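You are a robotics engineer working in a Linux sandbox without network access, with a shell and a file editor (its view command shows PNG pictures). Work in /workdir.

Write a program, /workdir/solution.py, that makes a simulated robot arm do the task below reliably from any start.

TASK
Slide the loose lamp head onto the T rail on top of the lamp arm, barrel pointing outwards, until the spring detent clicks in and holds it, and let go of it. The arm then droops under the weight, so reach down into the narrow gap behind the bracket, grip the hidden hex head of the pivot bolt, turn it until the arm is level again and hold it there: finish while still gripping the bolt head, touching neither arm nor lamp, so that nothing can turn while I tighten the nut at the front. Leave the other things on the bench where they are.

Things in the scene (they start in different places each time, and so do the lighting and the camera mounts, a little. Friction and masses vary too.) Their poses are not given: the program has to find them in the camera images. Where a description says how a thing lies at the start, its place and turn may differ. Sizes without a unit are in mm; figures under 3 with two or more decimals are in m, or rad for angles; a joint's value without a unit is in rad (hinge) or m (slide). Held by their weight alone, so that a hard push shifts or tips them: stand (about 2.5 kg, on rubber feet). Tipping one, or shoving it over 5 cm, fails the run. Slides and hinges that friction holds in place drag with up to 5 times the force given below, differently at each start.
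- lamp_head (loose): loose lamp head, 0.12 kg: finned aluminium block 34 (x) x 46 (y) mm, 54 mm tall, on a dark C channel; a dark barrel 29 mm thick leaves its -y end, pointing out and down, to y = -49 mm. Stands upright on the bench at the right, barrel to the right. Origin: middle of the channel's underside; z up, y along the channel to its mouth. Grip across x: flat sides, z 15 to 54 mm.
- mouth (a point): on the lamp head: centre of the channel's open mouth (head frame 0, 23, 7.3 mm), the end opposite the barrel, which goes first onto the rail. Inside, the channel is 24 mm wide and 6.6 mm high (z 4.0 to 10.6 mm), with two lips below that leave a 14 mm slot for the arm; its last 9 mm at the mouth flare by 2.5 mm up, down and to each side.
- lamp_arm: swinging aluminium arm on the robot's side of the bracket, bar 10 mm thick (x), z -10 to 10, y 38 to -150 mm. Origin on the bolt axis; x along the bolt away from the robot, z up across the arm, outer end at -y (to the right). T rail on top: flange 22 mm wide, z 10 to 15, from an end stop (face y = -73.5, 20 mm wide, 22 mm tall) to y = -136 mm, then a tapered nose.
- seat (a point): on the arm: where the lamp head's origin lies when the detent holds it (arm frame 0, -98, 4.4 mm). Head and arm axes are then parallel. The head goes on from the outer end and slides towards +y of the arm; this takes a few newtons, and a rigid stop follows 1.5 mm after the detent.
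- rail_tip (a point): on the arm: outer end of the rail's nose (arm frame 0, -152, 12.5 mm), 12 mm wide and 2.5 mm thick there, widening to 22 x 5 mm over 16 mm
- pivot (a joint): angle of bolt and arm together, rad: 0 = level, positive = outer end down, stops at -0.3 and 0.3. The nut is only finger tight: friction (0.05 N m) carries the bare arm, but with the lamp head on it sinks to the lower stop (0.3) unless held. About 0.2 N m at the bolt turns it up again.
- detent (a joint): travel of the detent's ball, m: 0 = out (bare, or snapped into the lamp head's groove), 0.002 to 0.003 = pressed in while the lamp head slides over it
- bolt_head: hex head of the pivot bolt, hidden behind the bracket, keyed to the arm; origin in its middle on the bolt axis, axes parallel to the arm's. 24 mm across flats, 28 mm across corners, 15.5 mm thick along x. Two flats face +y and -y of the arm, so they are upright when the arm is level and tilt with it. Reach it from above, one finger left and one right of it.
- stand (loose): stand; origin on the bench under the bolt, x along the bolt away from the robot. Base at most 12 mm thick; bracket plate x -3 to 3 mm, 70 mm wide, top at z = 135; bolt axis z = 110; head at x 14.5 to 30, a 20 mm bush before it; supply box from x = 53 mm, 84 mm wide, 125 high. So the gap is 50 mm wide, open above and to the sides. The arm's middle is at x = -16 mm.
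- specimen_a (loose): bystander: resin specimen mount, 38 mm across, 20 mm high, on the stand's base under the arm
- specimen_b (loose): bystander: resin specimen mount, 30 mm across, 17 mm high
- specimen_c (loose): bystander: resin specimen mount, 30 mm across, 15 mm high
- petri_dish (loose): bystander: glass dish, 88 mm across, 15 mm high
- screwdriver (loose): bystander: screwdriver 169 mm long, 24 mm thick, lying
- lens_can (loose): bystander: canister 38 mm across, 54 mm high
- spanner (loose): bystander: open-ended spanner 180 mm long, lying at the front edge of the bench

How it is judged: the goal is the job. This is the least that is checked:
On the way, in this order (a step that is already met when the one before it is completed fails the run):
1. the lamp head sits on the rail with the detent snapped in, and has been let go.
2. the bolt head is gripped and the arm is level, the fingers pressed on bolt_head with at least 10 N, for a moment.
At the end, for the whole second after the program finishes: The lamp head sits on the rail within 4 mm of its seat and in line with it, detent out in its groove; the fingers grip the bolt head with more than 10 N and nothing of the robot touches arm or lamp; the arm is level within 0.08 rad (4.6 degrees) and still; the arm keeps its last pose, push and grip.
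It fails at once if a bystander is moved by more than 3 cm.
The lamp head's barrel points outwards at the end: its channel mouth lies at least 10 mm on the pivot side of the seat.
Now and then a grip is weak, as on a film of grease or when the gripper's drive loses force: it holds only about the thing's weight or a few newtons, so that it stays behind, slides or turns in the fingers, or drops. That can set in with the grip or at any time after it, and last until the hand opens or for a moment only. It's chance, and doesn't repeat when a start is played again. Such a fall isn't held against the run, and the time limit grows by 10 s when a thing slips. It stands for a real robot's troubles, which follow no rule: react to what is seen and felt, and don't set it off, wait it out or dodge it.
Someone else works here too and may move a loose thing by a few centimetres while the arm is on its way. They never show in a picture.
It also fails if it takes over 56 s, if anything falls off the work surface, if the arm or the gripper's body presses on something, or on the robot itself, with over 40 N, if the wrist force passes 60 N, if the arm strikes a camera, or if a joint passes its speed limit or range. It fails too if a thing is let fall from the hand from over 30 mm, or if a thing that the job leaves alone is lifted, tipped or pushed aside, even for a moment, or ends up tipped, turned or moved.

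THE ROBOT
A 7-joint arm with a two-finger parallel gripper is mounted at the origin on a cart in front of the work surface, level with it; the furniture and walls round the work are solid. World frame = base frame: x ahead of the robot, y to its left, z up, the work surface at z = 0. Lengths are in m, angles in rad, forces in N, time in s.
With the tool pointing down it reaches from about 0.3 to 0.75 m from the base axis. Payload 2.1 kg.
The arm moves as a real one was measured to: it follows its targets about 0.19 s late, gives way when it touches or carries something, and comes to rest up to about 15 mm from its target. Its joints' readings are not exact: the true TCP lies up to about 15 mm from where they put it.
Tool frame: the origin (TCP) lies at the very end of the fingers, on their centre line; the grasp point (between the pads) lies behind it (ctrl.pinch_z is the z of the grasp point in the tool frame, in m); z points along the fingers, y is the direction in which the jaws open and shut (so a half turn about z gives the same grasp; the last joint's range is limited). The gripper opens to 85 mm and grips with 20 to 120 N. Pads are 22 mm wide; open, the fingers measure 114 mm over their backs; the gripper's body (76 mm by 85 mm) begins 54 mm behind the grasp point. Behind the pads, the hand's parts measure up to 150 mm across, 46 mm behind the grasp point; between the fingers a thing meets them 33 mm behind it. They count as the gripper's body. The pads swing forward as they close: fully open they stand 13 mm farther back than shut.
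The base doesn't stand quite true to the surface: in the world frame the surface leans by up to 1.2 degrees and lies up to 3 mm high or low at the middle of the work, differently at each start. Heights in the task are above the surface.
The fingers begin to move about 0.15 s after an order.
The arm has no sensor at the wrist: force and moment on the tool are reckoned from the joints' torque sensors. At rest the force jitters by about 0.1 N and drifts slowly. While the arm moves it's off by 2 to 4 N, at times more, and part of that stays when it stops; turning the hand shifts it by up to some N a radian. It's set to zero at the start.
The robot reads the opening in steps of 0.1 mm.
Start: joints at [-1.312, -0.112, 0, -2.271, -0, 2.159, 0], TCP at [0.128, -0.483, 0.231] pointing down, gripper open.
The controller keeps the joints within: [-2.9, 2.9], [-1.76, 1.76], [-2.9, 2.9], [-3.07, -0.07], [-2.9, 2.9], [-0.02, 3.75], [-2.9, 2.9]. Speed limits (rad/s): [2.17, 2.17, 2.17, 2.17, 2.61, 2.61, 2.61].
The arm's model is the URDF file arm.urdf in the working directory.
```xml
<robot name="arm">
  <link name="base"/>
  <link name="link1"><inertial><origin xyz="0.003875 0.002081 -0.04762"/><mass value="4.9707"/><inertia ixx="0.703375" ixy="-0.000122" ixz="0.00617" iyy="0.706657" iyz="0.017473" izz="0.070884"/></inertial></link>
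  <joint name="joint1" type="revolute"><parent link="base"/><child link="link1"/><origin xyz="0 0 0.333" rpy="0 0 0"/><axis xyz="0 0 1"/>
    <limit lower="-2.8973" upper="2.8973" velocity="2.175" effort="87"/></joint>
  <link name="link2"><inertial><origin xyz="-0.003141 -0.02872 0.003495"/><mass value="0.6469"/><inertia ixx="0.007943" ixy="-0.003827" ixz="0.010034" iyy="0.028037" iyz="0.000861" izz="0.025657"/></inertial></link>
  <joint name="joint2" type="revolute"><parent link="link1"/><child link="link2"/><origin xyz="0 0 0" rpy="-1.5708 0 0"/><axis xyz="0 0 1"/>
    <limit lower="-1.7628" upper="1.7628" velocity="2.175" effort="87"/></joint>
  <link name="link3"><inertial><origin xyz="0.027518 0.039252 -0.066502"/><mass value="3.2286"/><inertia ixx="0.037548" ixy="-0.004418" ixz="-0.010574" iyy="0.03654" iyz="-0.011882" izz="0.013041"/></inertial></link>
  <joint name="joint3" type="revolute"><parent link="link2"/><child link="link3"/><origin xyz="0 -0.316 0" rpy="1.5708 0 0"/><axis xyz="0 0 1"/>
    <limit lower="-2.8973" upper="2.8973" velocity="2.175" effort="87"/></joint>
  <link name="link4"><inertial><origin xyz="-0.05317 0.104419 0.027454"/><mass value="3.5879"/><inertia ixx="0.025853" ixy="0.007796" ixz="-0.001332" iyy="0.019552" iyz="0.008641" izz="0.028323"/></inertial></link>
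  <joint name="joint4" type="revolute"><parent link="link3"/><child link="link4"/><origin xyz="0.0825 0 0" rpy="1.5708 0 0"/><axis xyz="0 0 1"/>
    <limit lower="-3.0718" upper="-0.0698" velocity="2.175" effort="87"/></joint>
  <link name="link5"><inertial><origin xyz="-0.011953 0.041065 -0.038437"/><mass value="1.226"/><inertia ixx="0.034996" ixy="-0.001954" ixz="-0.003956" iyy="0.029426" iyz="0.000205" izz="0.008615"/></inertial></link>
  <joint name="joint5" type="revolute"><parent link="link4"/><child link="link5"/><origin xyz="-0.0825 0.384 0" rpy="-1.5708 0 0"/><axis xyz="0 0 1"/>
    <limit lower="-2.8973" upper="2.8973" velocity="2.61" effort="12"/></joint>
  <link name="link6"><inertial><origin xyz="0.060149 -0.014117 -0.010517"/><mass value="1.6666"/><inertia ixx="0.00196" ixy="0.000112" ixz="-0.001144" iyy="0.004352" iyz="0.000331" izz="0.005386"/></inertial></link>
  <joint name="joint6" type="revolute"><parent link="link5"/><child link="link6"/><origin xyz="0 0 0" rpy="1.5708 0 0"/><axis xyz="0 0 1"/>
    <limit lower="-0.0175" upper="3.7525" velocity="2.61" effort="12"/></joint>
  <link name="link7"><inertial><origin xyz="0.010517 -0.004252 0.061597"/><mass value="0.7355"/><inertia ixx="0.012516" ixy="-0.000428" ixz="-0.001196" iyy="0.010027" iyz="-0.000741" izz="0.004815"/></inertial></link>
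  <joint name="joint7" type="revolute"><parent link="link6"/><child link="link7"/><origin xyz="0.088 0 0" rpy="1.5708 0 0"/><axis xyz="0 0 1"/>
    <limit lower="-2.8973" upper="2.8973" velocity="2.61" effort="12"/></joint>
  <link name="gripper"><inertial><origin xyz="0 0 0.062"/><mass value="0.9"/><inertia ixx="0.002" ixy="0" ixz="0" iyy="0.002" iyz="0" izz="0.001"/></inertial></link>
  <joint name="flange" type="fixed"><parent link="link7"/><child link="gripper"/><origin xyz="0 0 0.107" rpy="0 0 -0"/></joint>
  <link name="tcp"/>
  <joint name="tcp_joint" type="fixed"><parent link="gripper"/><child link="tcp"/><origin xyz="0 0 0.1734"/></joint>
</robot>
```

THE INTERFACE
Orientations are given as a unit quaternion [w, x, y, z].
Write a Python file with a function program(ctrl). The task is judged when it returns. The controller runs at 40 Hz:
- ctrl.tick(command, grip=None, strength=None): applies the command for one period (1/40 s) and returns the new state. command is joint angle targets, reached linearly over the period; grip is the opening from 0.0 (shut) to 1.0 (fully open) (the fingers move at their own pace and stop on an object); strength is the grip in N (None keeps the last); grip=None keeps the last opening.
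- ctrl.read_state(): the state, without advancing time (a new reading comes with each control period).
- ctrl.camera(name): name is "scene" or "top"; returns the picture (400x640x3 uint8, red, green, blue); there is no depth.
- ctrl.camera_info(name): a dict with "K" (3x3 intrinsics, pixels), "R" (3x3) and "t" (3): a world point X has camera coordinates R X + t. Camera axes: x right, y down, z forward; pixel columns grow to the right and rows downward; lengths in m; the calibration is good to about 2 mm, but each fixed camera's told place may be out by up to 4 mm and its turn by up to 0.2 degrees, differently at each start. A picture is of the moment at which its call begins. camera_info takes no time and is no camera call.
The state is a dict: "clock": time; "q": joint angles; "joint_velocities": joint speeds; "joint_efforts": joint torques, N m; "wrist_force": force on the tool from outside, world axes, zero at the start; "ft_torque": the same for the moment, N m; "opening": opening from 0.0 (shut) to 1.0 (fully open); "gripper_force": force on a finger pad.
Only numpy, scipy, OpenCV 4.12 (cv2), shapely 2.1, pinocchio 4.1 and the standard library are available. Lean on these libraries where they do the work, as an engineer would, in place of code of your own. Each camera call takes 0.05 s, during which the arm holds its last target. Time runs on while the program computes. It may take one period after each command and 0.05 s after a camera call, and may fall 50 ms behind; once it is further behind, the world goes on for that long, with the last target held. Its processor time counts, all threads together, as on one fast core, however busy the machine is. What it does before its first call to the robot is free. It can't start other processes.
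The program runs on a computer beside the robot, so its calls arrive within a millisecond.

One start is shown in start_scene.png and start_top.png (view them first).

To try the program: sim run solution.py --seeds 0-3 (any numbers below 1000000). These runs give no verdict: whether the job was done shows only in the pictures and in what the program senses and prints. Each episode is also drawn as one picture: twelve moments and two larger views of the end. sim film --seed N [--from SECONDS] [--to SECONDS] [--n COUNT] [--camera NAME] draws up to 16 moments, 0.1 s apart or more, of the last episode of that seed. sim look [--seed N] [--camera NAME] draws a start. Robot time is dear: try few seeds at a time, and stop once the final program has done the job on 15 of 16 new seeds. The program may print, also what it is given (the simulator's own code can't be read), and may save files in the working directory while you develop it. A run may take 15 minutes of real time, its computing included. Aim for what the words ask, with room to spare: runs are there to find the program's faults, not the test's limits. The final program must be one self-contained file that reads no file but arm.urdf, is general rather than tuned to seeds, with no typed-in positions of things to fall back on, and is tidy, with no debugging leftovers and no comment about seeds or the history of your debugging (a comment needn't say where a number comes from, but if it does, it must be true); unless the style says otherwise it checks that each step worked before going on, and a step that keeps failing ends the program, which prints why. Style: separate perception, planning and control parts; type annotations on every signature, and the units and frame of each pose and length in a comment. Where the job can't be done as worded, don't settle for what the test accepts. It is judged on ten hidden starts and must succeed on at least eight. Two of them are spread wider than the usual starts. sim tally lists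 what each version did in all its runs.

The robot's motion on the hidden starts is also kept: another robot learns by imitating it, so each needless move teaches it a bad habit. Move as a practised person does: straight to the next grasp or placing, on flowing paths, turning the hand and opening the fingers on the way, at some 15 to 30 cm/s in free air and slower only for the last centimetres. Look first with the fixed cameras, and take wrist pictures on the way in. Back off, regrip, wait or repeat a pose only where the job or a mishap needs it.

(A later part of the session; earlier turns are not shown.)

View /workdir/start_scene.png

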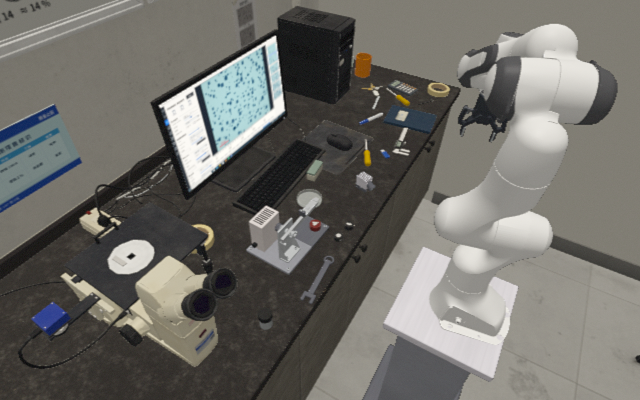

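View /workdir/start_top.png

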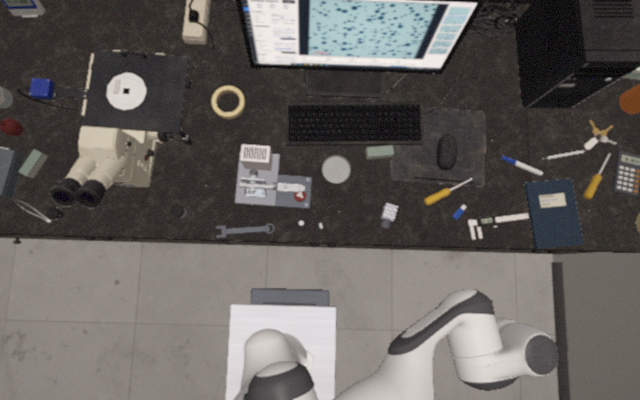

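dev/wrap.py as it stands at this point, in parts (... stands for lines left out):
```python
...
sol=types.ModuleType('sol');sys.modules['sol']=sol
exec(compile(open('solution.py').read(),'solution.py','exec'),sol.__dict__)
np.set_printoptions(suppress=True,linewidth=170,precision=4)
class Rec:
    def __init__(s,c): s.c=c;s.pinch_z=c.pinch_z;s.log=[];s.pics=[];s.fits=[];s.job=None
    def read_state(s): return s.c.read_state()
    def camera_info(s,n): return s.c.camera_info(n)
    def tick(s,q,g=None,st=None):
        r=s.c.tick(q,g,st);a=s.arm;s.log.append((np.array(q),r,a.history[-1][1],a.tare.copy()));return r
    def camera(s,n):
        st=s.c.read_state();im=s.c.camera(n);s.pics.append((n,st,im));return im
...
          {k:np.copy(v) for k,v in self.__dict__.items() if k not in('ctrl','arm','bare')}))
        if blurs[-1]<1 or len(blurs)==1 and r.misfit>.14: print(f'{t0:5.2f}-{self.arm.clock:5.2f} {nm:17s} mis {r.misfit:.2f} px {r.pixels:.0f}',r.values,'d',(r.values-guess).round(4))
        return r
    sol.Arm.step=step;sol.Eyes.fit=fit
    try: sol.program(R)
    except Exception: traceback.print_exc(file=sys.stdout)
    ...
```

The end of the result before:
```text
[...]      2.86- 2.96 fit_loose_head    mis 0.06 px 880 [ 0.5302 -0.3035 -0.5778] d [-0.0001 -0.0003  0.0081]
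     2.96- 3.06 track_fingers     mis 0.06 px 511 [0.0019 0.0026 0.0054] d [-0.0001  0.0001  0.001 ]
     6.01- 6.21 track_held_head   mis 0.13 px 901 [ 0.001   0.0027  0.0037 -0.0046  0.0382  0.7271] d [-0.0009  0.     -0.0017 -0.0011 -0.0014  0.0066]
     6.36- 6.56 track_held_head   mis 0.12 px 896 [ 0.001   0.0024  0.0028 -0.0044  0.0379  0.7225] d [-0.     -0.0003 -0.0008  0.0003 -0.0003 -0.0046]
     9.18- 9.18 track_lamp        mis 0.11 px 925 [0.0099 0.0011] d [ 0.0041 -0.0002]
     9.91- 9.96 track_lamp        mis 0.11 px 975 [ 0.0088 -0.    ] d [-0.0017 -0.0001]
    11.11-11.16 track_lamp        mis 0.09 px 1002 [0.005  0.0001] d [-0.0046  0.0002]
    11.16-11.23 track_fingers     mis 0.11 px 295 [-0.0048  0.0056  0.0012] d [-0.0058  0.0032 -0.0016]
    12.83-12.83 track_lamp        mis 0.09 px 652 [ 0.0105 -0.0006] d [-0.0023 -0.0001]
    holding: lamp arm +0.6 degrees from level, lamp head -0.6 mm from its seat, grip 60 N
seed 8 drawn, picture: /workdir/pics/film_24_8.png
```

```bash
cd /workdir; python - <<'E'
import pickle,numpy as np
for s in(3,6):
    log=pickle.load(open(f'data/r{s}.pk','rb'))[0];last=None
    for l in log:
        st=l[1];v=(round(st['opening']*85,1),round(st['gripper_force']))
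        if st['opening']*85<36 and (last is None or abs(v[1]-last[1])>3 or abs(v[0]-last[0])>.25):print(s,round(st['clock'],3),v,st['wrist_force'].round(1));last=v
E
python dev/an.py 6 2 18
```

View /tmp/a.png

```text
3 4.192 (33.2, 54) [-3.1 -2.5 12.1]
3 4.217 (32.9, 83) [ 0.1 -0.2  0. ]
3 4.467 (33.5, 34) [-1.2 -0.4 -1.3]
3 4.492 (33.7, 14) [-1.1 -0.7 -1.3]
3 4.517 (33.7, 7) [-1.5 -0.3 -1.3]
3 4.692 (33.7, 3) [-0.4 -1.3 -1.5]
3 5.217 (33.7, 7) [-0.2 -0.9  0. ]
3 9.233 (33.2, 55) [-3.  -2.1 12. ]
3 9.258 (32.9, 83) [-0.4 -0.8  0.1]
3 14.058 (35.3, 0) [-0.5 -0.4 -0.8]
3 17.308 (33.6, 0) [-0.6  0.3  0.7]
3 17.333 (29.8, 1) [-0.8  0.4  1.1]
3 17.358 (26.3, 10) [-8.2 10.2 16.1]
3 17.383 (22.8, 46) [ -7.4 -12.7   6.9]
3 17.408 (22.6, 60) [ 1.   1.6 -6.5]
6 4.083 (33.2, 62) [-6.3  2.9 24.6]
6 4.108 (33.1, 80) [-1.4 -0.4  0.8]
6 6.433 (33.5, 44) [-4.5 -5.  -2.2]
6 6.458 (33.6, 19) [-3.7 -5.3 -3. ]
6 6.483 (33.7, 13) [-3.7 -4.5 -3.2]
6 6.558 (32.9, 85) [-2.8 -4.3 -2.8]
6 9.233 (32.9, 89) [-8.4  5.3 26.3]
6 9.258 (32.9, 85) [-0.5 -1.3  1.3]
6 9.408 (35.3, 0) [-1.2 -0.9  0.2]
6 13.092 (33.3, 64) [-4.7  1.6 15. ]
6 13.117 (33.1, 80) [-0.5 -0.6 -0.2]
6 13.292 (33.1, 84) [-0.2 -0.5 -1. ]
6 13.367 (33.5, 33) [-1.   0.  -1.8]
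6 13.392 (33.6, 19) [-0.7 -0.1 -2.4]
6 13.442 (33.7, 15) [-1.1  0.5 -3.6]
6 18.033 (33.2, 62) [-6.3  3.  17.7]
6 18.058 (33.1, 80) [-0.7 -0.4 -0.1]
6 24.033 (35.5, 0) [-3.3 -5.3 -1.6]
6 27.908 (33.6, 0) [-4.  -0.4  1.9]
6 27.933 (29.8, 0) [-4.1 -0.5  1.6]
6 27.958 (26.2, 0) [-4.1 -0.4  1.9]
6 27.983 (22.8, 49) [-7.4 -3.3 13.2]
6 28.008 (22.6, 59) [-5.5 -1.6  1.1]
```

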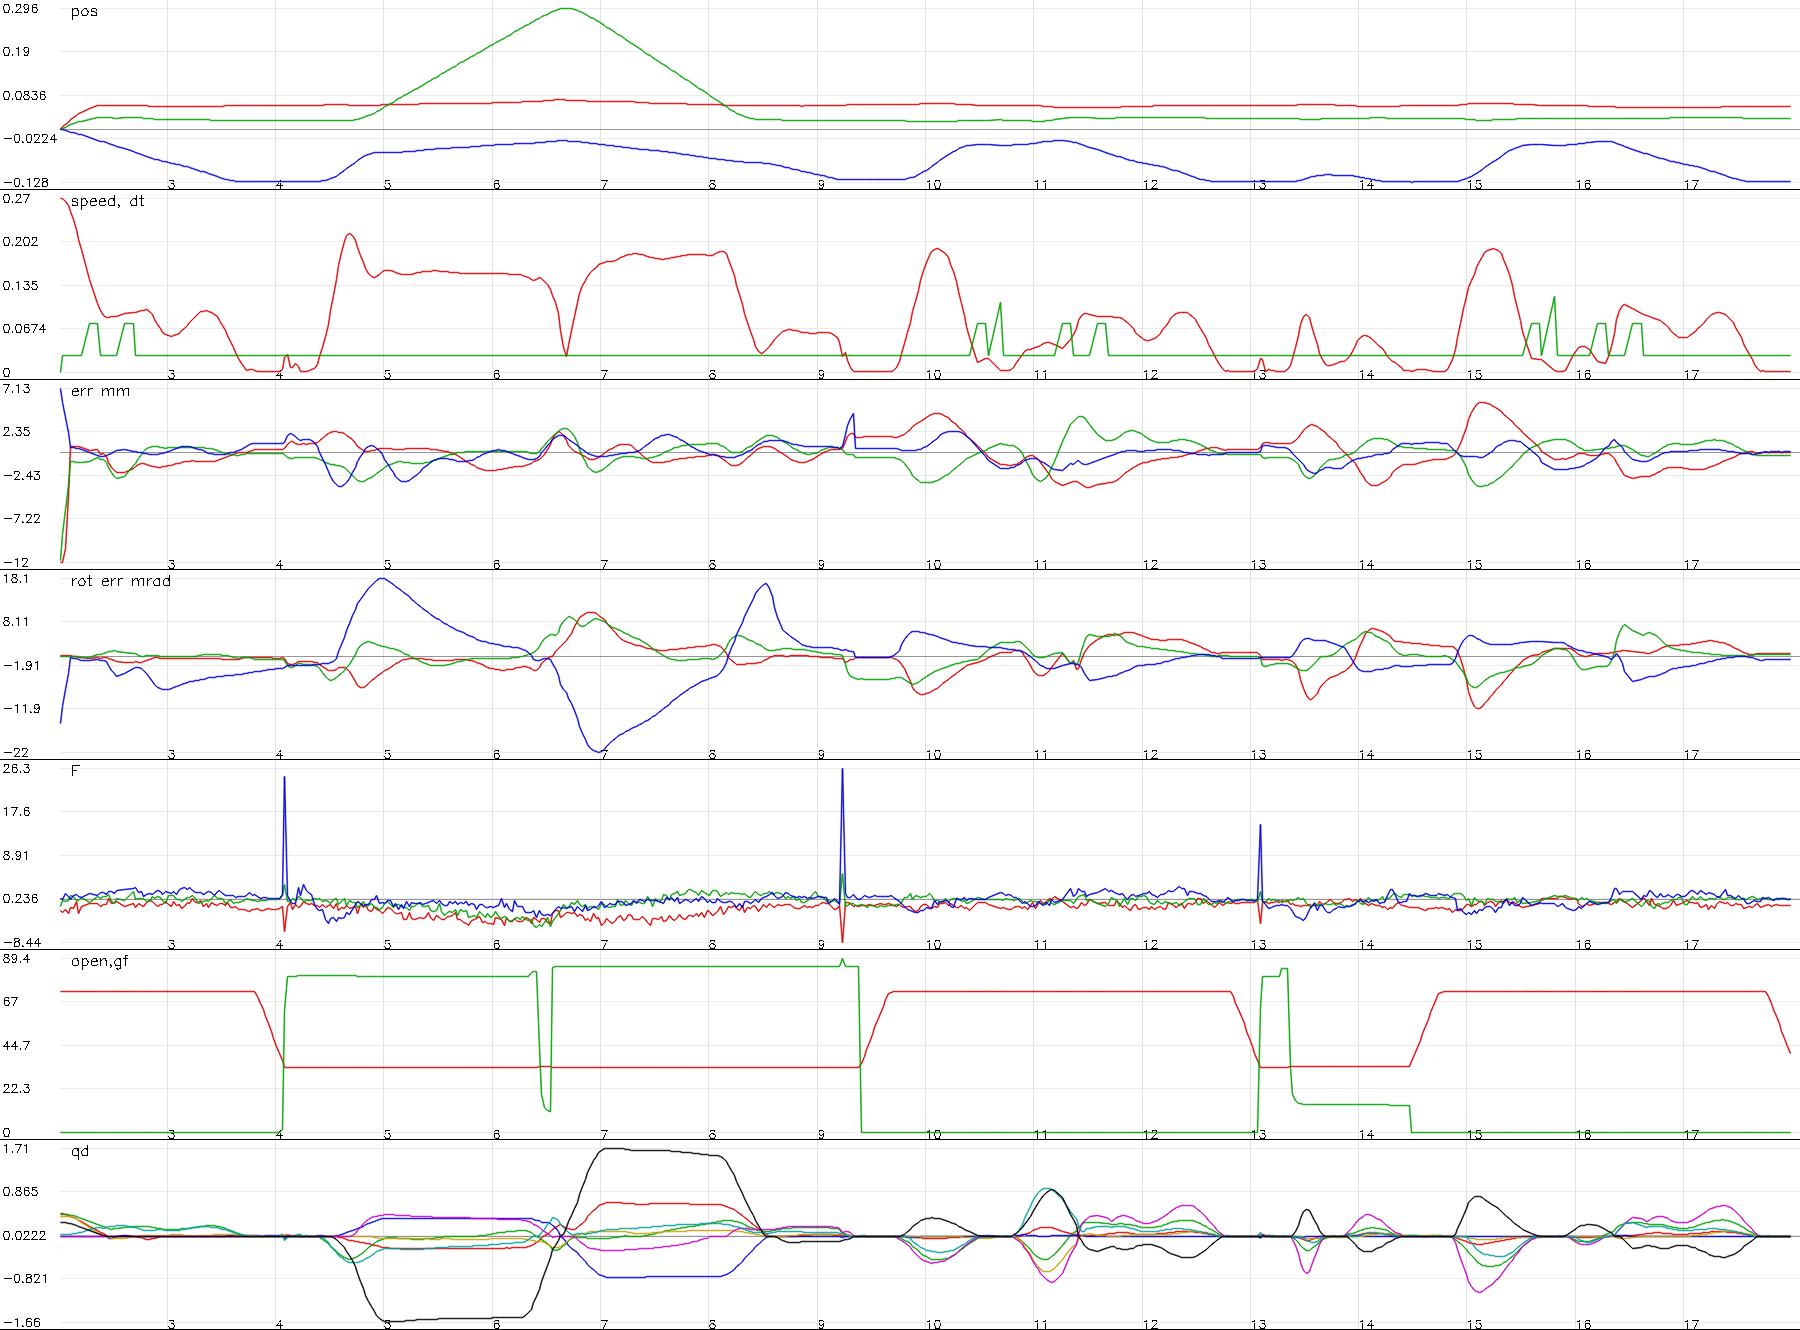

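```bash
cd /workdir; python - <<'E'
exec(open('dev/ed.py').read())
rep('''JOINT_PACE = 0.65 * np.array([2.17] * 4 + [2.61] * 3)               # rad/s that a stroke may ask
''','''SPEED_LIMITS = np.array([2.17] * 4 + [2.61] * 3)                    # rad/s
JOINT_PACE = 0.62 * SPEED_LIMITS                                    # the most that one stroke asks
''')
rep('''            cost += 0.1 * np.abs(np.diff(path, axis=0)).sum()
''','''            cost += 0.1 * np.abs(np.diff(path, axis=0)).sum()
            cost += 4.0 * max(path[-1, 5] - 2.7, 0.0)       # a straight wrist is near singular
''')
rep('''        reference = self.kinematics.solve(self.stance_at(clock), last)
        speed = (reference - last) / (clock - before)
''','''        speed = (self.kinematics.solve(self.stance_at(clock), last) - last) / (clock - before)
        speed /= max(1.0, np.max(np.abs(speed) / (0.75 * SPEED_LIMITS)))
        reference = last + speed * (clock - before)
''')
rep('''head: Array | None = None) -> None:
        """Follow the stand and its arm if they have moved. `head` is the lamp head's world pose
        if that may be in the way."""''','''head: Array) -> bool:
        """Follow the stand and its arm; returns whether they have moved. `head` is the world pose
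        of the lamp head, which may be in the way."""''')
rep('''            held = [] if head is None else head_parts(head, picture.eye, False)
            return picture, together(stand_parts(stand, values[3], True),
                                     hand_parts(picture, self.offset, held, False), picture.eye)
''','''            hand = hand_parts(picture, self.offset, head_parts(head, picture.eye, False), False)
            return picture, together(stand_parts(stand, values[3], True), hand, picture.eye)
''')
rep('''0.006, 0.015)):
            return
''','''0.006, 0.015)):
            return False
''')
rep('''fit.values[:3], fit.values[3]

''','''fit.values[:3], fit.values[3]
        return True

''')
rep('''        self.force, self.tare =''','''        self.firm_at = 0.0                                              # when the grip last was firm (s)
        self.force, self.tare =''')
rep('''        if self.watch:
''','''        if self.state["gripper_force"] > self.strength / 3:
            self.firm_at = self.clock
        if self.watch:
''')
rep('''        return abs(self.gap - width) < slack and self.state["gripper_force"] > self.strength / 3
''','''        return abs(self.gap - width) < slack and self.clock - self.firm_at < PERIOD / 2
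''')

sec('TRIES = 4\n',None,'''TRIES = 5
HEAD_JAWS, BOLT_JAWS = 0.072, 0.058       # m, openings on the way in
HEAD_GRIP, BOLT_GRIP = 80.0, 60.0         # N
HOVER = 0.042                             # m above a grip: the fingertips just clear the lamp head
BUMP = 9.0                                # N at which a descent is given up
PUSH = 5.5                                # N: more than the detent takes, less than shifts the stand
STAND_OFF = ENTRY_Y - 0.012               # m, arm frame: where the lamp head is lined up
LEVEL = 0.03                              # rad


def raised(frame: Array, height: float) -> Array:
    """A world pose moved straight up by `height` (m)."""
    return pose(Z_AXIS * height) @ frame


class Job:
    """The steps of the task. All poses here are in the world frame, unless said otherwise."""

    def __init__(self, ctrl: Any) -> None:
        self.arm = Arm(ctrl)
        self.eyes = Eyes(ctrl, self.arm)
        self.grip, self.side = np.eye(4), 1         # planned hand pose in the lamp head's frame
        self.flipped = False                        # the hand's way round at the bolt

    # ---- Moves that several steps share ----

    @property
    def goal(self) -> Array:
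        """The hand pose at which the planned strokes end."""
        return pose(self.eyes.offset) @ from_stance(self.arm.goal)

    def reach(self, hand: Array, speed: float, ramp: float, start: float = 0.0,
              like: Array | None = None) -> Stroke:
        """Add a stroke to a hand pose; see Arm.move."""
        return self.arm.move(pose(-self.eyes.offset) @ hand, speed, ramp, start, like)

    def feel_to(self, hand: Array, speed: float, start: float = 0.0) -> bool:
        """Move to a hand pose, stopping at a touch. Returns whether the way was free."""
        arm = self.arm
        arm.tare = arm.force.copy()
        self.reach(hand, speed, 0.4, start)
        bumped = arm.run_until(arm.end - 0.2, lambda: np.linalg.norm(arm.load) > BUMP)
        if bumped:
            arm.relax()
        return not bumped

    def rise_to(self, height: float) -> None:
        """Move the hand straight up to a world z (m), unless it is that high."""
        self.reach(raised(self.goal, max(height - self.goal[2, 3], 0.0)), 0.18, 0.4)
        self.arm.run_until(self.arm.end - 0.3)

    # ---- Picking the lamp head up ----

    def set_out(self, grip: Array, like: Array) -> float:
        """Start towards a grip (hand pose in the lamp head's frame) by way of a place above it.
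        Returns when to look at it (s)."""
        arm, hand = self.arm, self.eyes.loose_head @ grip
        self.grip, arm.jaws = grip, JAW_SPAN if abs(grip[0, 1]) < 0.5 else HEAD_JAWS
        height = np.clip(self.goal[2, 3] - hand[2, 3], 0.08, 0.11)
        over = self.reach(raised(hand, height), FREE_SPEED, 0.5, like=like)
        self.reach(raised(hand, HOVER), 0.09, 0.5, over.end - 0.5)
        return over.end - 0.25

    def set_out_for_head(self) -> float:
        """Choose the grip for mounting and start towards it. Returns when to look (s)."""
        eyes = self.eyes
        grip, self.side, stance = choose_grip(self.arm, eyes.loose_head, eyes.rest, eyes.lamp_arm)
        return self.set_out(grip, stance)

    def come_down(self, look_at: float) -> None:
        """Watch the lamp head and the fingers from the time `look_at` (s), and straddle it."""
        arm, eyes = self.arm, self.eyes
        arm.run_until(look_at)
        for _ in range(2):
            pictures = eyes.take()
            fit = eyes.track_loose_head(pictures)
            eyes.track_fingers(pictures, eyes.loose_head)
            aim = self.reach(raised(eyes.loose_head @ self.grip, HOVER), 0.12, 0.3)
        if fit.pixels > 250 and not fit.good(1.4 * FAIR_FIT):
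            raise Mishap("the lamp head is no longer where it was")
        if not self.feel_to(eyes.loose_head @ self.grip, 0.09, aim.end - 0.3):
            raise Mishap("the hand met something on its way down to the lamp head")

    def close_on_head(self, width: float = HEAD_WIDTH) -> None:
        """Close the fingers on the lamp head, which is this wide (m) between them."""
        self.arm.close(HEAD_GRIP)
        if not self.arm.holds(width, 0.004):
            raise Mishap("the fingers have no firm grip on the lamp head")

    # ---- Mounting it ----

    def rail(self, y: float) -> Array:
        """The hand pose that puts the held lamp head in line with the rail, at an arm-frame y (m)."""
        return on_rail(self.eyes.lamp_arm, y) @ grip_frame(self.eyes.hold, self.side)

    def watch_grip(self) -> None:
        """Break off if the fingers lose the lamp head, or lose their force and stay weak."""
        arm = self.arm
        if arm.gap < HEAD_WIDTH - 0.004:
            raise Mishap("the lamp head has left the fingers")
        if arm.clock - arm.firm_at > 0.2:
            raise Mishap("the grip on the lamp head has gone weak")

    def line_up(self) -> None:
        """Look at the held lamp head and the rail as they near, until the aim needs no change."""
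        arm, eyes = self.arm, self.eyes
        for look in range(2 * TRIES):
            pictures = eyes.take()
            if eyes.track_held_head(pictures):
                raise Mishap("the lamp head has slipped in the fingers")
            eyes.track_stand(pictures, eyes.held_head)
            aim = self.reach(self.rail(STAND_OFF), 0.08, 0.3)
            near = np.linalg.norm(pictures[-1].hand[:3, 3] - arm.goal[:3]) < 0.04
            if look and near and np.linalg.norm(aim.change[:3]) < 0.0025:
                arm.run_until(max(arm.end - 0.55, aim.end - 0.25))
                return
        raise Mishap("the lamp head does not stay in line with the rail")

    def carry_to_rail(self) -> None:
        """Lift the lamp head, turn it on the way and bring it in line with the rail's tip."""
        arm, eyes = self.arm, self.eyes
        far = on_rail(eyes.lamp_arm, ENTRY_Y - 0.075) @ grip_frame((*eyes.hold[:2], VIEW_TILT), self.side)
        stance = easiest(arm, [[far]])[1]
        lift = self.reach(raised(self.goal, 0.07), 0.18, 0.4)
        over = self.reach(far, FREE_SPEED, 0.5, lift.start + 0.25, stance)
        self.reach(self.rail(STAND_OFF), 0.075, 0.5, over.end - 0.5)
        with arm.watching(self.watch_grip):
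            arm.run_until(over.end - 0.2)
            self.line_up()

    def push_home(self) -> bool:
        """Push the held lamp head along the rail until it stops. Returns whether a stop was felt.
        The stroke runs on past the seat, for a lamp head that slides back in the fingers."""
        arm, along = self.arm, self.eyes.lamp_arm[:3, 1]
        arm.tare, trim = arm.force.copy(), arm.trim
        fast = self.reach(self.rail(SEAT[1] - 0.01), 0.05, 0.4)
        self.reach(self.rail(SEAT[1] + 0.028), 0.03, 0.4, fast.end - 0.4)

        def stopped() -> bool:
            lag = (arm.stance_at(arm.clock - DELAY)[:3] - arm.hand[:3, 3]) @ along
            return -arm.load @ along > PUSH and lag > 0.004 or np.linalg.norm(arm.load) > 2 * PUSH

        felt = arm.run_until(arm.end, stopped)
        arm.relax()
        arm.trim = trim
        return felt

    def slide_on(self) -> bool:
        """Slide the lamp head onto the rail. Returns whether it was felt and seen to go home."""
        arm, eyes = self.arm, self.eyes
        for _ in range(TRIES):
            felt = self.push_home()
            depth = local(eyes.lamp_arm, eyes.held_head[:3, 3])[1] - SEAT[1]
            slides = [0.0] if felt and abs(depth) < 0.005 else np.linspace(0, ENTRY_Y - SEAT[1], 6)
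            seen = eyes.track_lamp(eyes.take(["scene"]), [eyes.pivot], slides)
            if seen and eyes.slide > -0.035 or arm.gap < HEAD_WIDTH - 0.004:
                return felt and seen and eyes.slide > -0.004
            print("the lamp head did not go onto the rail; lining it up again")
            self.reach(self.rail(STAND_OFF - 0.03), 0.08, 0.4)
            with arm.watching(self.watch_grip):
                arm.run_until(arm.end - 0.3)
                self.line_up()
        raise Failure("the lamp head will not go onto the rail")

    def let_go(self, home: bool) -> bool:
        """Release the lamp head and lift the hand away. Returns whether it sits on its seat."""
        arm, eyes = self.arm, self.eyes
        arm.open(BOLT_JAWS)
        lift = self.reach(raised(self.goal, 0.065), 0.16, 0.4)
        arm.run_until(lift.start + 0.15 if home else lift.end)
        pictures = eyes.take(["scene"])
        if not (eyes.track_lamp(pictures, DROOPS) and eyes.slide > -0.005
                or eyes.track_lamp(pictures, DROOPS, (0.0, -0.02, -0.04))):
            raise Mishap("the lamp head is not on the rail")
        return eyes.slide > (-0.005 if home else -0.0025)

    def seat_head(self) -> None:
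        """Slide the lamp head on and let go; push again with a new grip if it stays short."""
        arm, eyes = self.arm, self.eyes
        home = self.slide_on()
        for _ in range(TRIES):
            if self.let_go(home):
                return
            print("the lamp head is short of its seat; gripping it again")
            hand = eyes.mounted_head @ grip_frame((*HOLDS["upright"][0][:2], 0.45), self.side)
            over = self.reach(raised(hand, 0.05), 0.15, 0.4)
            if not self.feel_to(hand, 0.08, over.end - 0.3):
                raise Failure("the hand cannot get back to the lamp head on the rail")
            arm.close(HEAD_GRIP)
            eyes.note_grip(eyes.mounted_head, self.side)
            home = self.push_home()
        raise Failure("the detent will not snap in")

    def mount_head(self, look_at: float | None) -> None:
        """Put the lamp head on the rail with the detent in, and let go. The hand is on its way to
        it, to look at the time `look_at` (s), or, if that is None, already straddles it."""
        for _ in range(TRIES + 1):
            try:
                if look_at is not None:
                    self.come_down(look_at)
                if self.eyes.rest not in HOLDS:
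                    self.turn_head_over()
                self.close_on_head()
                self.eyes.note_grip(self.eyes.loose_head, self.side)
                self.carry_to_rail()
                self.seat_head()
                return
            except Mishap as mishap:
                print(f"{mishap}; going for a new grip")
                look_at = self.recover_head()
        raise Failure("the lamp head could not be mounted")

    # ---- Recovering it ----

    def set_down(self) -> None:
        """Put the held lamp head back where it was picked up, unless it drops on the way."""
        arm, eyes = self.arm, self.eyes
        hand = eyes.loose_head @ grip_frame(eyes.hold, self.side)
        if np.linalg.norm(hand[:2, 3] - self.goal[:2, 3]) > 0.015:
            height = np.clip(self.goal[2, 3] - hand[2, 3], 0.02, 0.045)
            over = self.reach(raised(hand, height), FREE_SPEED, 0.5, like=easiest(arm, [[hand]], ELBOWS)[1])
            if arm.run_until(over.end - 0.35, lambda: arm.gap < HEAD_WIDTH - 0.004):
                arm.halt()
                return
        self.feel_to(raised(hand, -0.001), 0.06)

    def recover_head(self) -> float | None:
        """Free the hand, find the lamp head and go for it again. Returns when to look at it (s),
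        or None if the fingers straddle it already."""
        arm, eyes = self.arm, self.eyes
        arm.halt()
        closed = arm.jaws == 0
        if closed and abs(arm.gap - HEAD_WIDTH) < 0.004 and eyes.rest in HOLDS:
            self.set_down()
        arm.open(JAW_SPAN if arm.gap > HEAD_HEIGHT - 0.004 and closed else HEAD_JAWS)
        found = eyes.track_loose_head(eyes.take()).good(SURE_FIT + 0.03)
        miss = np.linalg.inv(eyes.loose_head @ self.grip) @ self.goal
        if (closed and found and abs(miss[1, 3]) < 0.01 and np.linalg.norm(miss[:3, 3]) < 0.08
                and np.trace(miss[:3, :3]) > 2.9 and self.feel_to(eyes.loose_head @ self.grip, 0.08)):
            return None
        self.rise_to(eyes.head_place[2] + 0.12)
        if not (found or eyes.track_loose_head(eyes.take()).good(SURE_FIT)):
            arm.move(from_stance(arm.home), FREE_SPEED, 0.5, like=arm.home)
            arm.run_until(arm.end - 0.4)
            eyes.find_fallen_head(eyes.take())
        if eyes.rest in HOLDS:
            return self.set_out_for_head()
        hand, stance = choose_turnover(arm, upright(eyes.head_place, eyes.lean))
        return self.set_out(np.linalg.inv(eyes.loose_head) @ hand, stance)

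    def turn_head_over(self) -> None:
        """Stand the straddled lamp head on its mouth, and straddle it anew for mounting."""
        arm, eyes = self.arm, self.eyes
        self.close_on_head(HEAD_WIDTH if eyes.rest == "on its fins" else HEAD_HEIGHT)
        lying = upright(eyes.head_place, eyes.lean)
        head = lying @ TURNOVER @ RESTS[eyes.rest]
        hand = head @ self.grip
        lift = self.reach(raised(self.goal, 0.025), 0.1, 0.3)
        turn = self.reach(raised(hand, 0.02), 0.1, 0.5, lift.start + 0.2, easiest(arm, [[hand]], ELBOWS)[1])
        arm.run_until(turn.end - 0.4)
        self.feel_to(raised(hand, -0.002), 0.05)
        arm.open(JAW_SPAN)
        eyes.rest = "on its mouth"
        standing = head @ np.linalg.inv(RESTS[eyes.rest])
        eyes.head_place[[0, 1, 3]] = *standing[:2, 3], np.arctan2(standing[1, 0], standing[0, 0])
        self.rise_to(eyes.head_place[2] + 0.12)
        self.come_down(self.set_out_for_head())

    # ---- Levelling the lamp arm ----

    def see_lamp(self, pictures: list[Picture]) -> None:
        """Measure how far the lamp arm has sunk, and check that the lamp head is on its seat."""
        eyes = self.eyes
        seen = eyes.track_lamp(pictures, DROOPS)
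        if eyes.track_stand(pictures, eyes.mounted_head):
            seen = eyes.track_lamp(pictures, DROOPS)
        if not seen or abs(eyes.slide) > 0.006:
            raise Failure("the lamp head is no longer to be seen on its seat")

    def bolt(self, height: float = 0.0) -> Array:
        """The hand pose square to the bolt head's flats, `height` (m) above its grip."""
        return bolt_frame(self.eyes.lamp_arm, height, self.flipped)

    def enter_gap(self) -> None:
        """Turn the hand over the bracket and reach down until the fingers straddle the bolt head."""
        arm, eyes = self.arm, self.eyes
        index, stance = easiest(arm, [[bolt_frame(eyes.lamp_arm, 0.09, way)] for way in (False, True)])
        self.flipped = bool(index)
        over = self.reach(self.bolt(0.09), 0.2, 0.5, like=stance)
        self.reach(self.bolt(0.05), 0.08, 0.5, over.end - 0.5)
        arm.run_until(over.end - 0.25)
        pictures = eyes.take(["scene"])
        self.see_lamp(pictures)
        eyes.track_fingers(pictures, eyes.mounted_head)
        aim = self.reach(self.bolt(0.05), 0.08, 0.3)
        if not self.feel_to(self.bolt(), 0.08, aim.end - 0.3):
            raise Mishap("the hand met something on its way into the gap")

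    def turn_level(self) -> None:
        """Grip the bolt head and turn it about its axis until the lamp arm is seen to be level."""
        arm, eyes = self.arm, self.eyes
        arm.close(BOLT_GRIP)
        arm.relax()
        if not arm.holds(BOLT_WIDTH, 0.003):
            raise Mishap("the fingers have no firm grip on the bolt head's flats")
        for _ in range(TRIES):
            if abs(eyes.pivot) > LEVEL / 2:
                axis = eyes.lamp_arm
                self.reach(axis @ pose(turn=-X_AXIS * eyes.pivot) @ np.linalg.inv(axis) @ self.goal,
                           0.05, 0.3 + 2 * abs(eyes.pivot))
                arm.run_until(arm.end)
            self.see_lamp(eyes.take(["scene"]))
            arm.step()
            if not arm.holds(BOLT_WIDTH, 0.004):
                raise Mishap("the grip on the bolt head has gone weak")
            if abs(eyes.pivot) < LEVEL:
                return
        raise Mishap("the lamp arm does not come level")

    def level_arm(self) -> None:
        """Level the lamp arm by its bolt and keep hold of it."""
        arm, in_gap = self.arm, False
        for _ in range(TRIES):
            try:
                if not in_gap:
                    self.enter_gap()
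                self.turn_level()
                return
            except Mishap as mishap:
                print(f"{mishap}; going for a new grip")
                in_gap = arm.jaws == 0 and arm.gap > BOLT_WIDTH - 0.004
                arm.open(BOLT_JAWS)
                if in_gap:
                    arm.run_until(arm.clock + 0.3)          # the lamp arm sinks again
                    self.see_lamp(self.eyes.take(["scene"]))
                    in_gap = self.feel_to(self.bolt(), 0.05)
                if not in_gap:
                    self.rise_to(self.bolt(0.06)[2, 3])
        raise Failure("the lamp arm could not be levelled")

    def run(self) -> None:
        """The whole task."""
        eyes = self.eyes
        pictures = eyes.take()
        eyes.survey(pictures)
        look_at = self.set_out_for_head()
        eyes.measure_stand(pictures)
        self.mount_head(look_at)
        self.level_arm()
        print(f"holding: lamp arm {np.degrees(eyes.pivot):+.1f} degrees from level, lamp head "
              f"{1000 * eyes.slide:+.1f} mm from its seat, grip {self.arm.state['gripper_force']:.0f} N")


def program(ctrl: Any) -> None:
    """Do the job, or print why it had to stop."""
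    try:
        Job(ctrl).run()
    except (Failure, Mishap) as reason:
        print(f"stopped: {reason}")
''')
rep("LEVEL = 0.03  ","DROOPS = (0.0, PIVOT_STOP / 2, PIVOT_STOP)    # rad: the pivot's friction may hold the lamp arm anywhere\nLEVEL = 0.03  ")
sec('def choose_turnover','@dataclass(frozen=True)\nclass Stroke','''def choose_turnover(arm: Arm, lying: Array) -> tuple[Array, Array]:
    """Hand pose (world) and stance for the TURNOVER of a lamp head whose resting frame has the
    world pose `lying`."""
    grips = [grip_frame((-0.006, 0.027, tilt), side) for tilt in (0.78, 0.6, 0.95) for side in (-1, 1)]
    index, stance = easiest(arm, [(lying @ grip, lying @ TURNOVER @ grip) for grip in grips], ELBOWS, 0.2)
    return lying @ grips[index], stance


''')
rep('''for tilt in (0.75, 0.9)]}
''','''for tilt in (0.75, 0.9)]}

# A lamp head that lies any other way is first stood on its mouth, by this move (m, resting frame).
TURNOVER = pose((0, -0.02, 0.023), -X_AXIS * np.pi / 2)
''')
rep('''    def close(self''','''    @contextmanager
    def watching(self, check: Callable[[], None]) -> Iterator[None]:
        """Meanwhile, run a check that may raise after every step."""
        self.watch = check
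        try:
            yield
        finally:
            self.watch = None

    def close(self''')
rep("from collections.abc import Callable, Sequence\n","from collections.abc import Callable, Iterator, Sequence\nfrom contextlib import contextmanager\n")
rep("                    # may raise at each step\n        self.home = self.base\n","\n        self.home = self.base                                           # clear of both cameras\n")
rep('''            raise Mishap("the stand is not to be seen")''','''            raise Failure("the stand is no longer to be seen")''')
save()
s=open('dev/wrap.py').read()
s=s.replace("""        r=s.c.tick(q,g,st);a=s.arm;""","""        g=s.inject(g);r=s.fake(s.c.tick(q,g,st));a=s.arm;""").replace("return s.c.read_state()","return s.fake(s.c.read_state())")
s=s.replace("class Rec:\n","""import json,os
INJ=json.load(open('dev/inject.json')) if os.path.exists('dev/inject.json') else {}
class Rec:
    t0=None;on=False;done=False
    def fake(s,r):
        if s.on and INJ.get('grease'): r=dict(r,gripper_force=80.)
        return r
    def inject(s,g):
        if s.t0 is None or s.done or 'gap' not in INJ: return g
        t=s.c.read_state()['clock']-s.t0-INJ['t']
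        if t<0: return g
        if g>0 or t>INJ.get('dur',99): s.done=True;s.on=False;return g
        s.on=True;return INJ['gap']/85
""")
s=s.replace("    sol.Arm.step=step;","""    if INJ:
        om=getattr(sol.Job,INJ['at'])
        def m(self,*a,**k):
            if R.t0 is None:
                R.t0=self.arm.clock;print('INJECT',INJ,round(R.t0,2))
                if 'stand' in INJ:self.eyes.stand_place+=INJ['stand']
                if 'offset' in INJ:self.eyes.offset=self.eyes.offset+INJ['offset']
            return om(self,*a,**k)
        setattr(sol.Job,INJ['at'],m)
    sol.Arm.step=step;""")
open('dev/wrap.py','w').write(s)
E
echo '{"at":"carry_to_rail","t":0.7,"gap":45,"dur":0.15}' > dev/inject.json; dev/r.sh 9 4
```

```text
seed 9: ran (24.23 s, 1.68 s of it while the program computed)
  peaks (forces smoothed over 0.04 s; joint_speed as a share of its limit): {'wrist_N': 8.16, 'joint_speed': 0.6}; upsets: ['lamp_head was moved 22 mm at 1.5 s']
     0.10- 0.10 survey            mis 0.08 px 856 [ 0.4087 -0.3449 -0.0022  0.0108  0.0035  0.0013] d [ 0.0023  0.0044 -0.0022  0.0108  0.0035  0.0013]
     0.85- 1.05 measure_stand     mis 0.09 px 8657 [ 0.4889  0.1915 -0.0033  0.0838 -0.0063  0.0109 -0.0694  0.0045  0.0041] d [-0.001   0.0007 -0.0033 -0.0162 -0.0063  0.0109 -0.0694  0.001   0.0027]
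     2.05- 2.12 fit_loose_head    mis 0.12 px 807 [ 0.3888 -0.3563 -0.0057] d [-0.0009 -0.0004  0.0325]
     2.12- 2.23 track_fingers     mis 0.10 px 432 [ 0.0099  0.0027 -0.0061] d [ 0.0099  0.0027 -0.0061]
     2.42- 2.48 fit_loose_head    mis 0.09 px 725 [ 0.389  -0.3561  0.0192] d [0.0001 0.0003 0.0113]
     2.48- 2.55 track_fingers     mis 0.10 px 457 [ 0.0103  0.0032 -0.006 ] d [0.0003 0.0005 0.0001]
    INJECT {'at': 'carry_to_rail', 't': 0.7, 'gap': 45, 'dur': 0.15} 3.88
    the grip on the lamp head has gone weak; going for a new grip
     5.47- 5.47 fit_loose_head    mis 0.54 px 348 [ 0.3872 -0.3362  0.1315] d [0.     0.0073 0.0087]
     5.47- 5.47 fit_loose_head    mis 0.26 px 410 [ 0.3818 -0.2908 -0.198 ] d [-0.     -0.0001  0.072 ]
     6.07- 6.12 fit_loose_head    mis 0.26 px 403 [ 0.3826 -0.2908 -0.1673] d [0.0004 0.0001 0.0567]
     6.19- 6.19 fit_loose_head    mis 0.26 px 402 [ 0.3825 -0.2907 -0.1651] d [0.0003 0.0001 0.0594]
     8.39- 8.39 fit_loose_head    mis 0.07 px 960 [ 0.3784 -0.2939  1.665 ] d [0.0001 0.     0.0025]
     8.39- 8.39 fit_loose_head    mis 0.29 px 859 [ 0.3796 -0.2963 -1.473 ] d [ 0.001   0.0009 -0.0452]
     8.39- 8.39 fit_loose_head    mis 0.15 px 945 [ 0.3802 -0.2972  1.681 ] d [ 0.0003  0.0002 -0.0251]
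     8.39- 8.39 fit_loose_head    mis 0.19 px 1033 [ 0.3814 -0.3007  1.6903] d [-0.      0.0019 -0.0126]
     8.39- 8.39 fit_loose_head    mis 0.18 px 1029 [ 0.3807 -0.2924  1.6569] d [0.0002 0.0013 0.0096]
    11.16-11.21 fit_loose_head    mis 0.07 px 465 [ 0.378  -0.2935  1.6619] d [-0.0002  0.0002 -0.0011]
    11.21-11.28 track_fingers     mis 0.11 px 270 [ 0.0074  0.0065 -0.008 ] d [-0.0029  0.0033 -0.002 ]
    11.48-11.53 fit_loose_head    mis 0.08 px 463 [ 0.378  -0.2935  1.6656] d [-0.0002  0.0003  0.0049]
    11.53-11.61 track_fingers     mis 0.11 px 275 [ 0.0075  0.0063 -0.0092] d [ 0.0001 -0.0003 -0.0012]
    14.58-14.73 track_held_head   mis 0.11 px 501 [ 0.0073  0.002  -0.0059 -0.0016  0.0397  0.7197] d [-0.0002 -0.0043  0.0033  0.0018 -0.0001  0.0001]
    14.88-15.08 track_held_head   mis 0.12 px 643 [ 0.0052  0.0069 -0.0008 -0.0009  0.0401  0.7134] d [-0.0021  0.0048  0.005   0.0007  0.0004 -0.0063]
    15.23-15.43 track_held_head   mis 0.11 px 559 [ 0.0047  0.0072 -0.0004 -0.0007  0.0402  0.7052] d [-0.0006  0.0003  0.0004  0.0002  0.0002 -0.0082]
    18.08-18.08 track_lamp        mis 0.11 px 967 [-0.0603  0.001 ] d [ 0.0027 -0.0001]
    18.79-18.84 track_lamp        mis 0.11 px 1028 [-0.0704  0.0002] d [ 0.0023 -0.    ]
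    20.04-20.09 track_lamp        mis 0.10 px 1058 [-0.0713  0.0002] d [0.003  0.0002]
    20.19-20.29 track_stand       mis 0.12 px 4334 [ 0.4888  0.1913  0.087  -0.0512] d [-0.      0.0001 -0.0018 -0.0016]
    20.44-20.49 track_lamp        mis 0.10 px 1058 [-0.061   0.0001] d [0.0043 0.    ]
    20.49-20.57 track_fingers     mis 0.16 px 285 [-0.0005  0.008   0.0002] d [-0.0051  0.0008  0.0006]
    22.67-22.67 track_lamp        mis 0.11 px 695 [0.0031 0.0014] d [0.0022 0.0016]
    holding: lamp arm +0.2 degrees from level, lamp head +1.4 mm from its seat, grip 59 N
seed 9 drawn, picture: /workdir/pics/film_25_9.png
seed 4: ran (19.31 s, 0.41 s of it while the program computed)
  peaks (forces smoothed over 0.04 s; joint_speed as a share of its limit): {'wrist_N': 8.57, 'joint_speed': 0.62}
     0.10- 0.10 survey            mis 0.08 px 876 [ 0.5137 -0.2557 -0.002  -0.0671  0.0022 -0.0082] d [-0.0003  0.0011 -0.002  -0.0671  0.0022 -0.0082]
     0.78- 0.93 measure_stand     mis 0.08 px 8527 [ 0.5546  0.1569 -0.0045 -0.1252 -0.0017  0.0113 -0.0156  0.0024 -0.0065] d [ 0.0008  0.0009 -0.0045 -0.0252 -0.0017  0.0113 -0.0156  0.0003  0.0017]
     2.51- 2.58 fit_loose_head    mis 0.09 px 883 [ 0.513  -0.2557 -0.0652] d [ 0.     -0.0001  0.0033]
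     2.58- 2.68 track_fingers     mis 0.10 px 477 [ 0.0008  0.009  -0.0025] d [ 0.0008  0.009  -0.0025]
     2.91- 2.98 fit_loose_head    mis 0.10 px 842 [ 0.5129 -0.2556 -0.0698] d [ 0.      0.0002 -0.0004]
     2.98- 3.08 track_fingers     mis 0.10 px 473 [ 0.0012  0.0082 -0.0035] d [ 0.0003 -0.0008 -0.001 ]
    INJECT {'at': 'carry_to_rail', 't': 0.7, 'gap': 45, 'dur': 0.15} 4.41
    the grip on the lamp head has gone weak; going for a new grip
     6.03- 6.03 fit_loose_head    mis 0.13 px 233 [ 0.514  -0.2547  0.0044] d [-0.0005  0.0014  0.0348]
     7.57- 7.62 fit_loose_head    mis 0.38 px 693 [ 0.5088 -0.2607  0.0612] d [-0.0015 -0.0013  0.0004]
     7.77- 7.84 fit_loose_head    mis 0.07 px 854 [ 0.5202 -0.1622  0.2442] d [-0.0001  0.0001  0.0002]
     7.84- 7.94 track_fingers     mis 0.12 px 484 [ 0.0009  0.0084 -0.0031] d [-0.0003  0.0001  0.0004]
     8.17- 8.22 fit_loose_head    mis 0.07 px 853 [ 0.5202 -0.1623  0.2432] d [-0.     -0.      0.0009]
     8.22- 8.32 track_fingers     mis 0.10 px 464 [ 0.001   0.0084 -0.0029] d [0.0001 0.     0.0002]
    10.64-10.84 track_held_head   mis 0.10 px 872 [-0.0001  0.0073 -0.0048 -0.0032  0.0383  0.7263] d [-0.0011 -0.0011 -0.0019  0.0004 -0.0008  0.0077]
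    10.97-11.17 track_held_head   mis 0.11 px 853 [-0.0008  0.0073 -0.0041 -0.0031  0.0386  0.7335] d [-0.0007  0.      0.0007  0.      0.0003  0.0072]
    13.79-13.79 track_lamp        mis 0.11 px 950 [-0.003   0.0009] d [0.0028 0.0009]
    14.52-14.54 track_lamp        mis 0.10 px 970 [-0.0015 -0.0005] d [0.0002 0.0007]
    15.79-15.82 track_lamp        mis 0.09 px 1049 [-0.0064  0.0001] d [0.0005 0.0007]
    15.94-16.04 track_stand       mis 0.09 px 4137 [ 0.5545  0.1566 -0.1195  0.0065] d [ 0.      0.0002 -0.0039  0.0008]
    16.19-16.24 track_lamp        mis 0.09 px 1037 [-0.0004  0.0002] d [-0.0018  0.0007]
    16.24-16.29 track_fingers     mis 0.10 px 277 [-0.0043  0.01   -0.0044] d [-0.0036  0.0027 -0.0003]
    17.82-17.82 track_lamp        mis 0.09 px 754 [ 0.0088 -0.0012] d [-0.0001  0.0003]
    holding: lamp arm +0.5 degrees from level, lamp head -1.2 mm from its seat, grip 59 N
seed 4 drawn, picture: /workdir/pics/film_26_4.png
```

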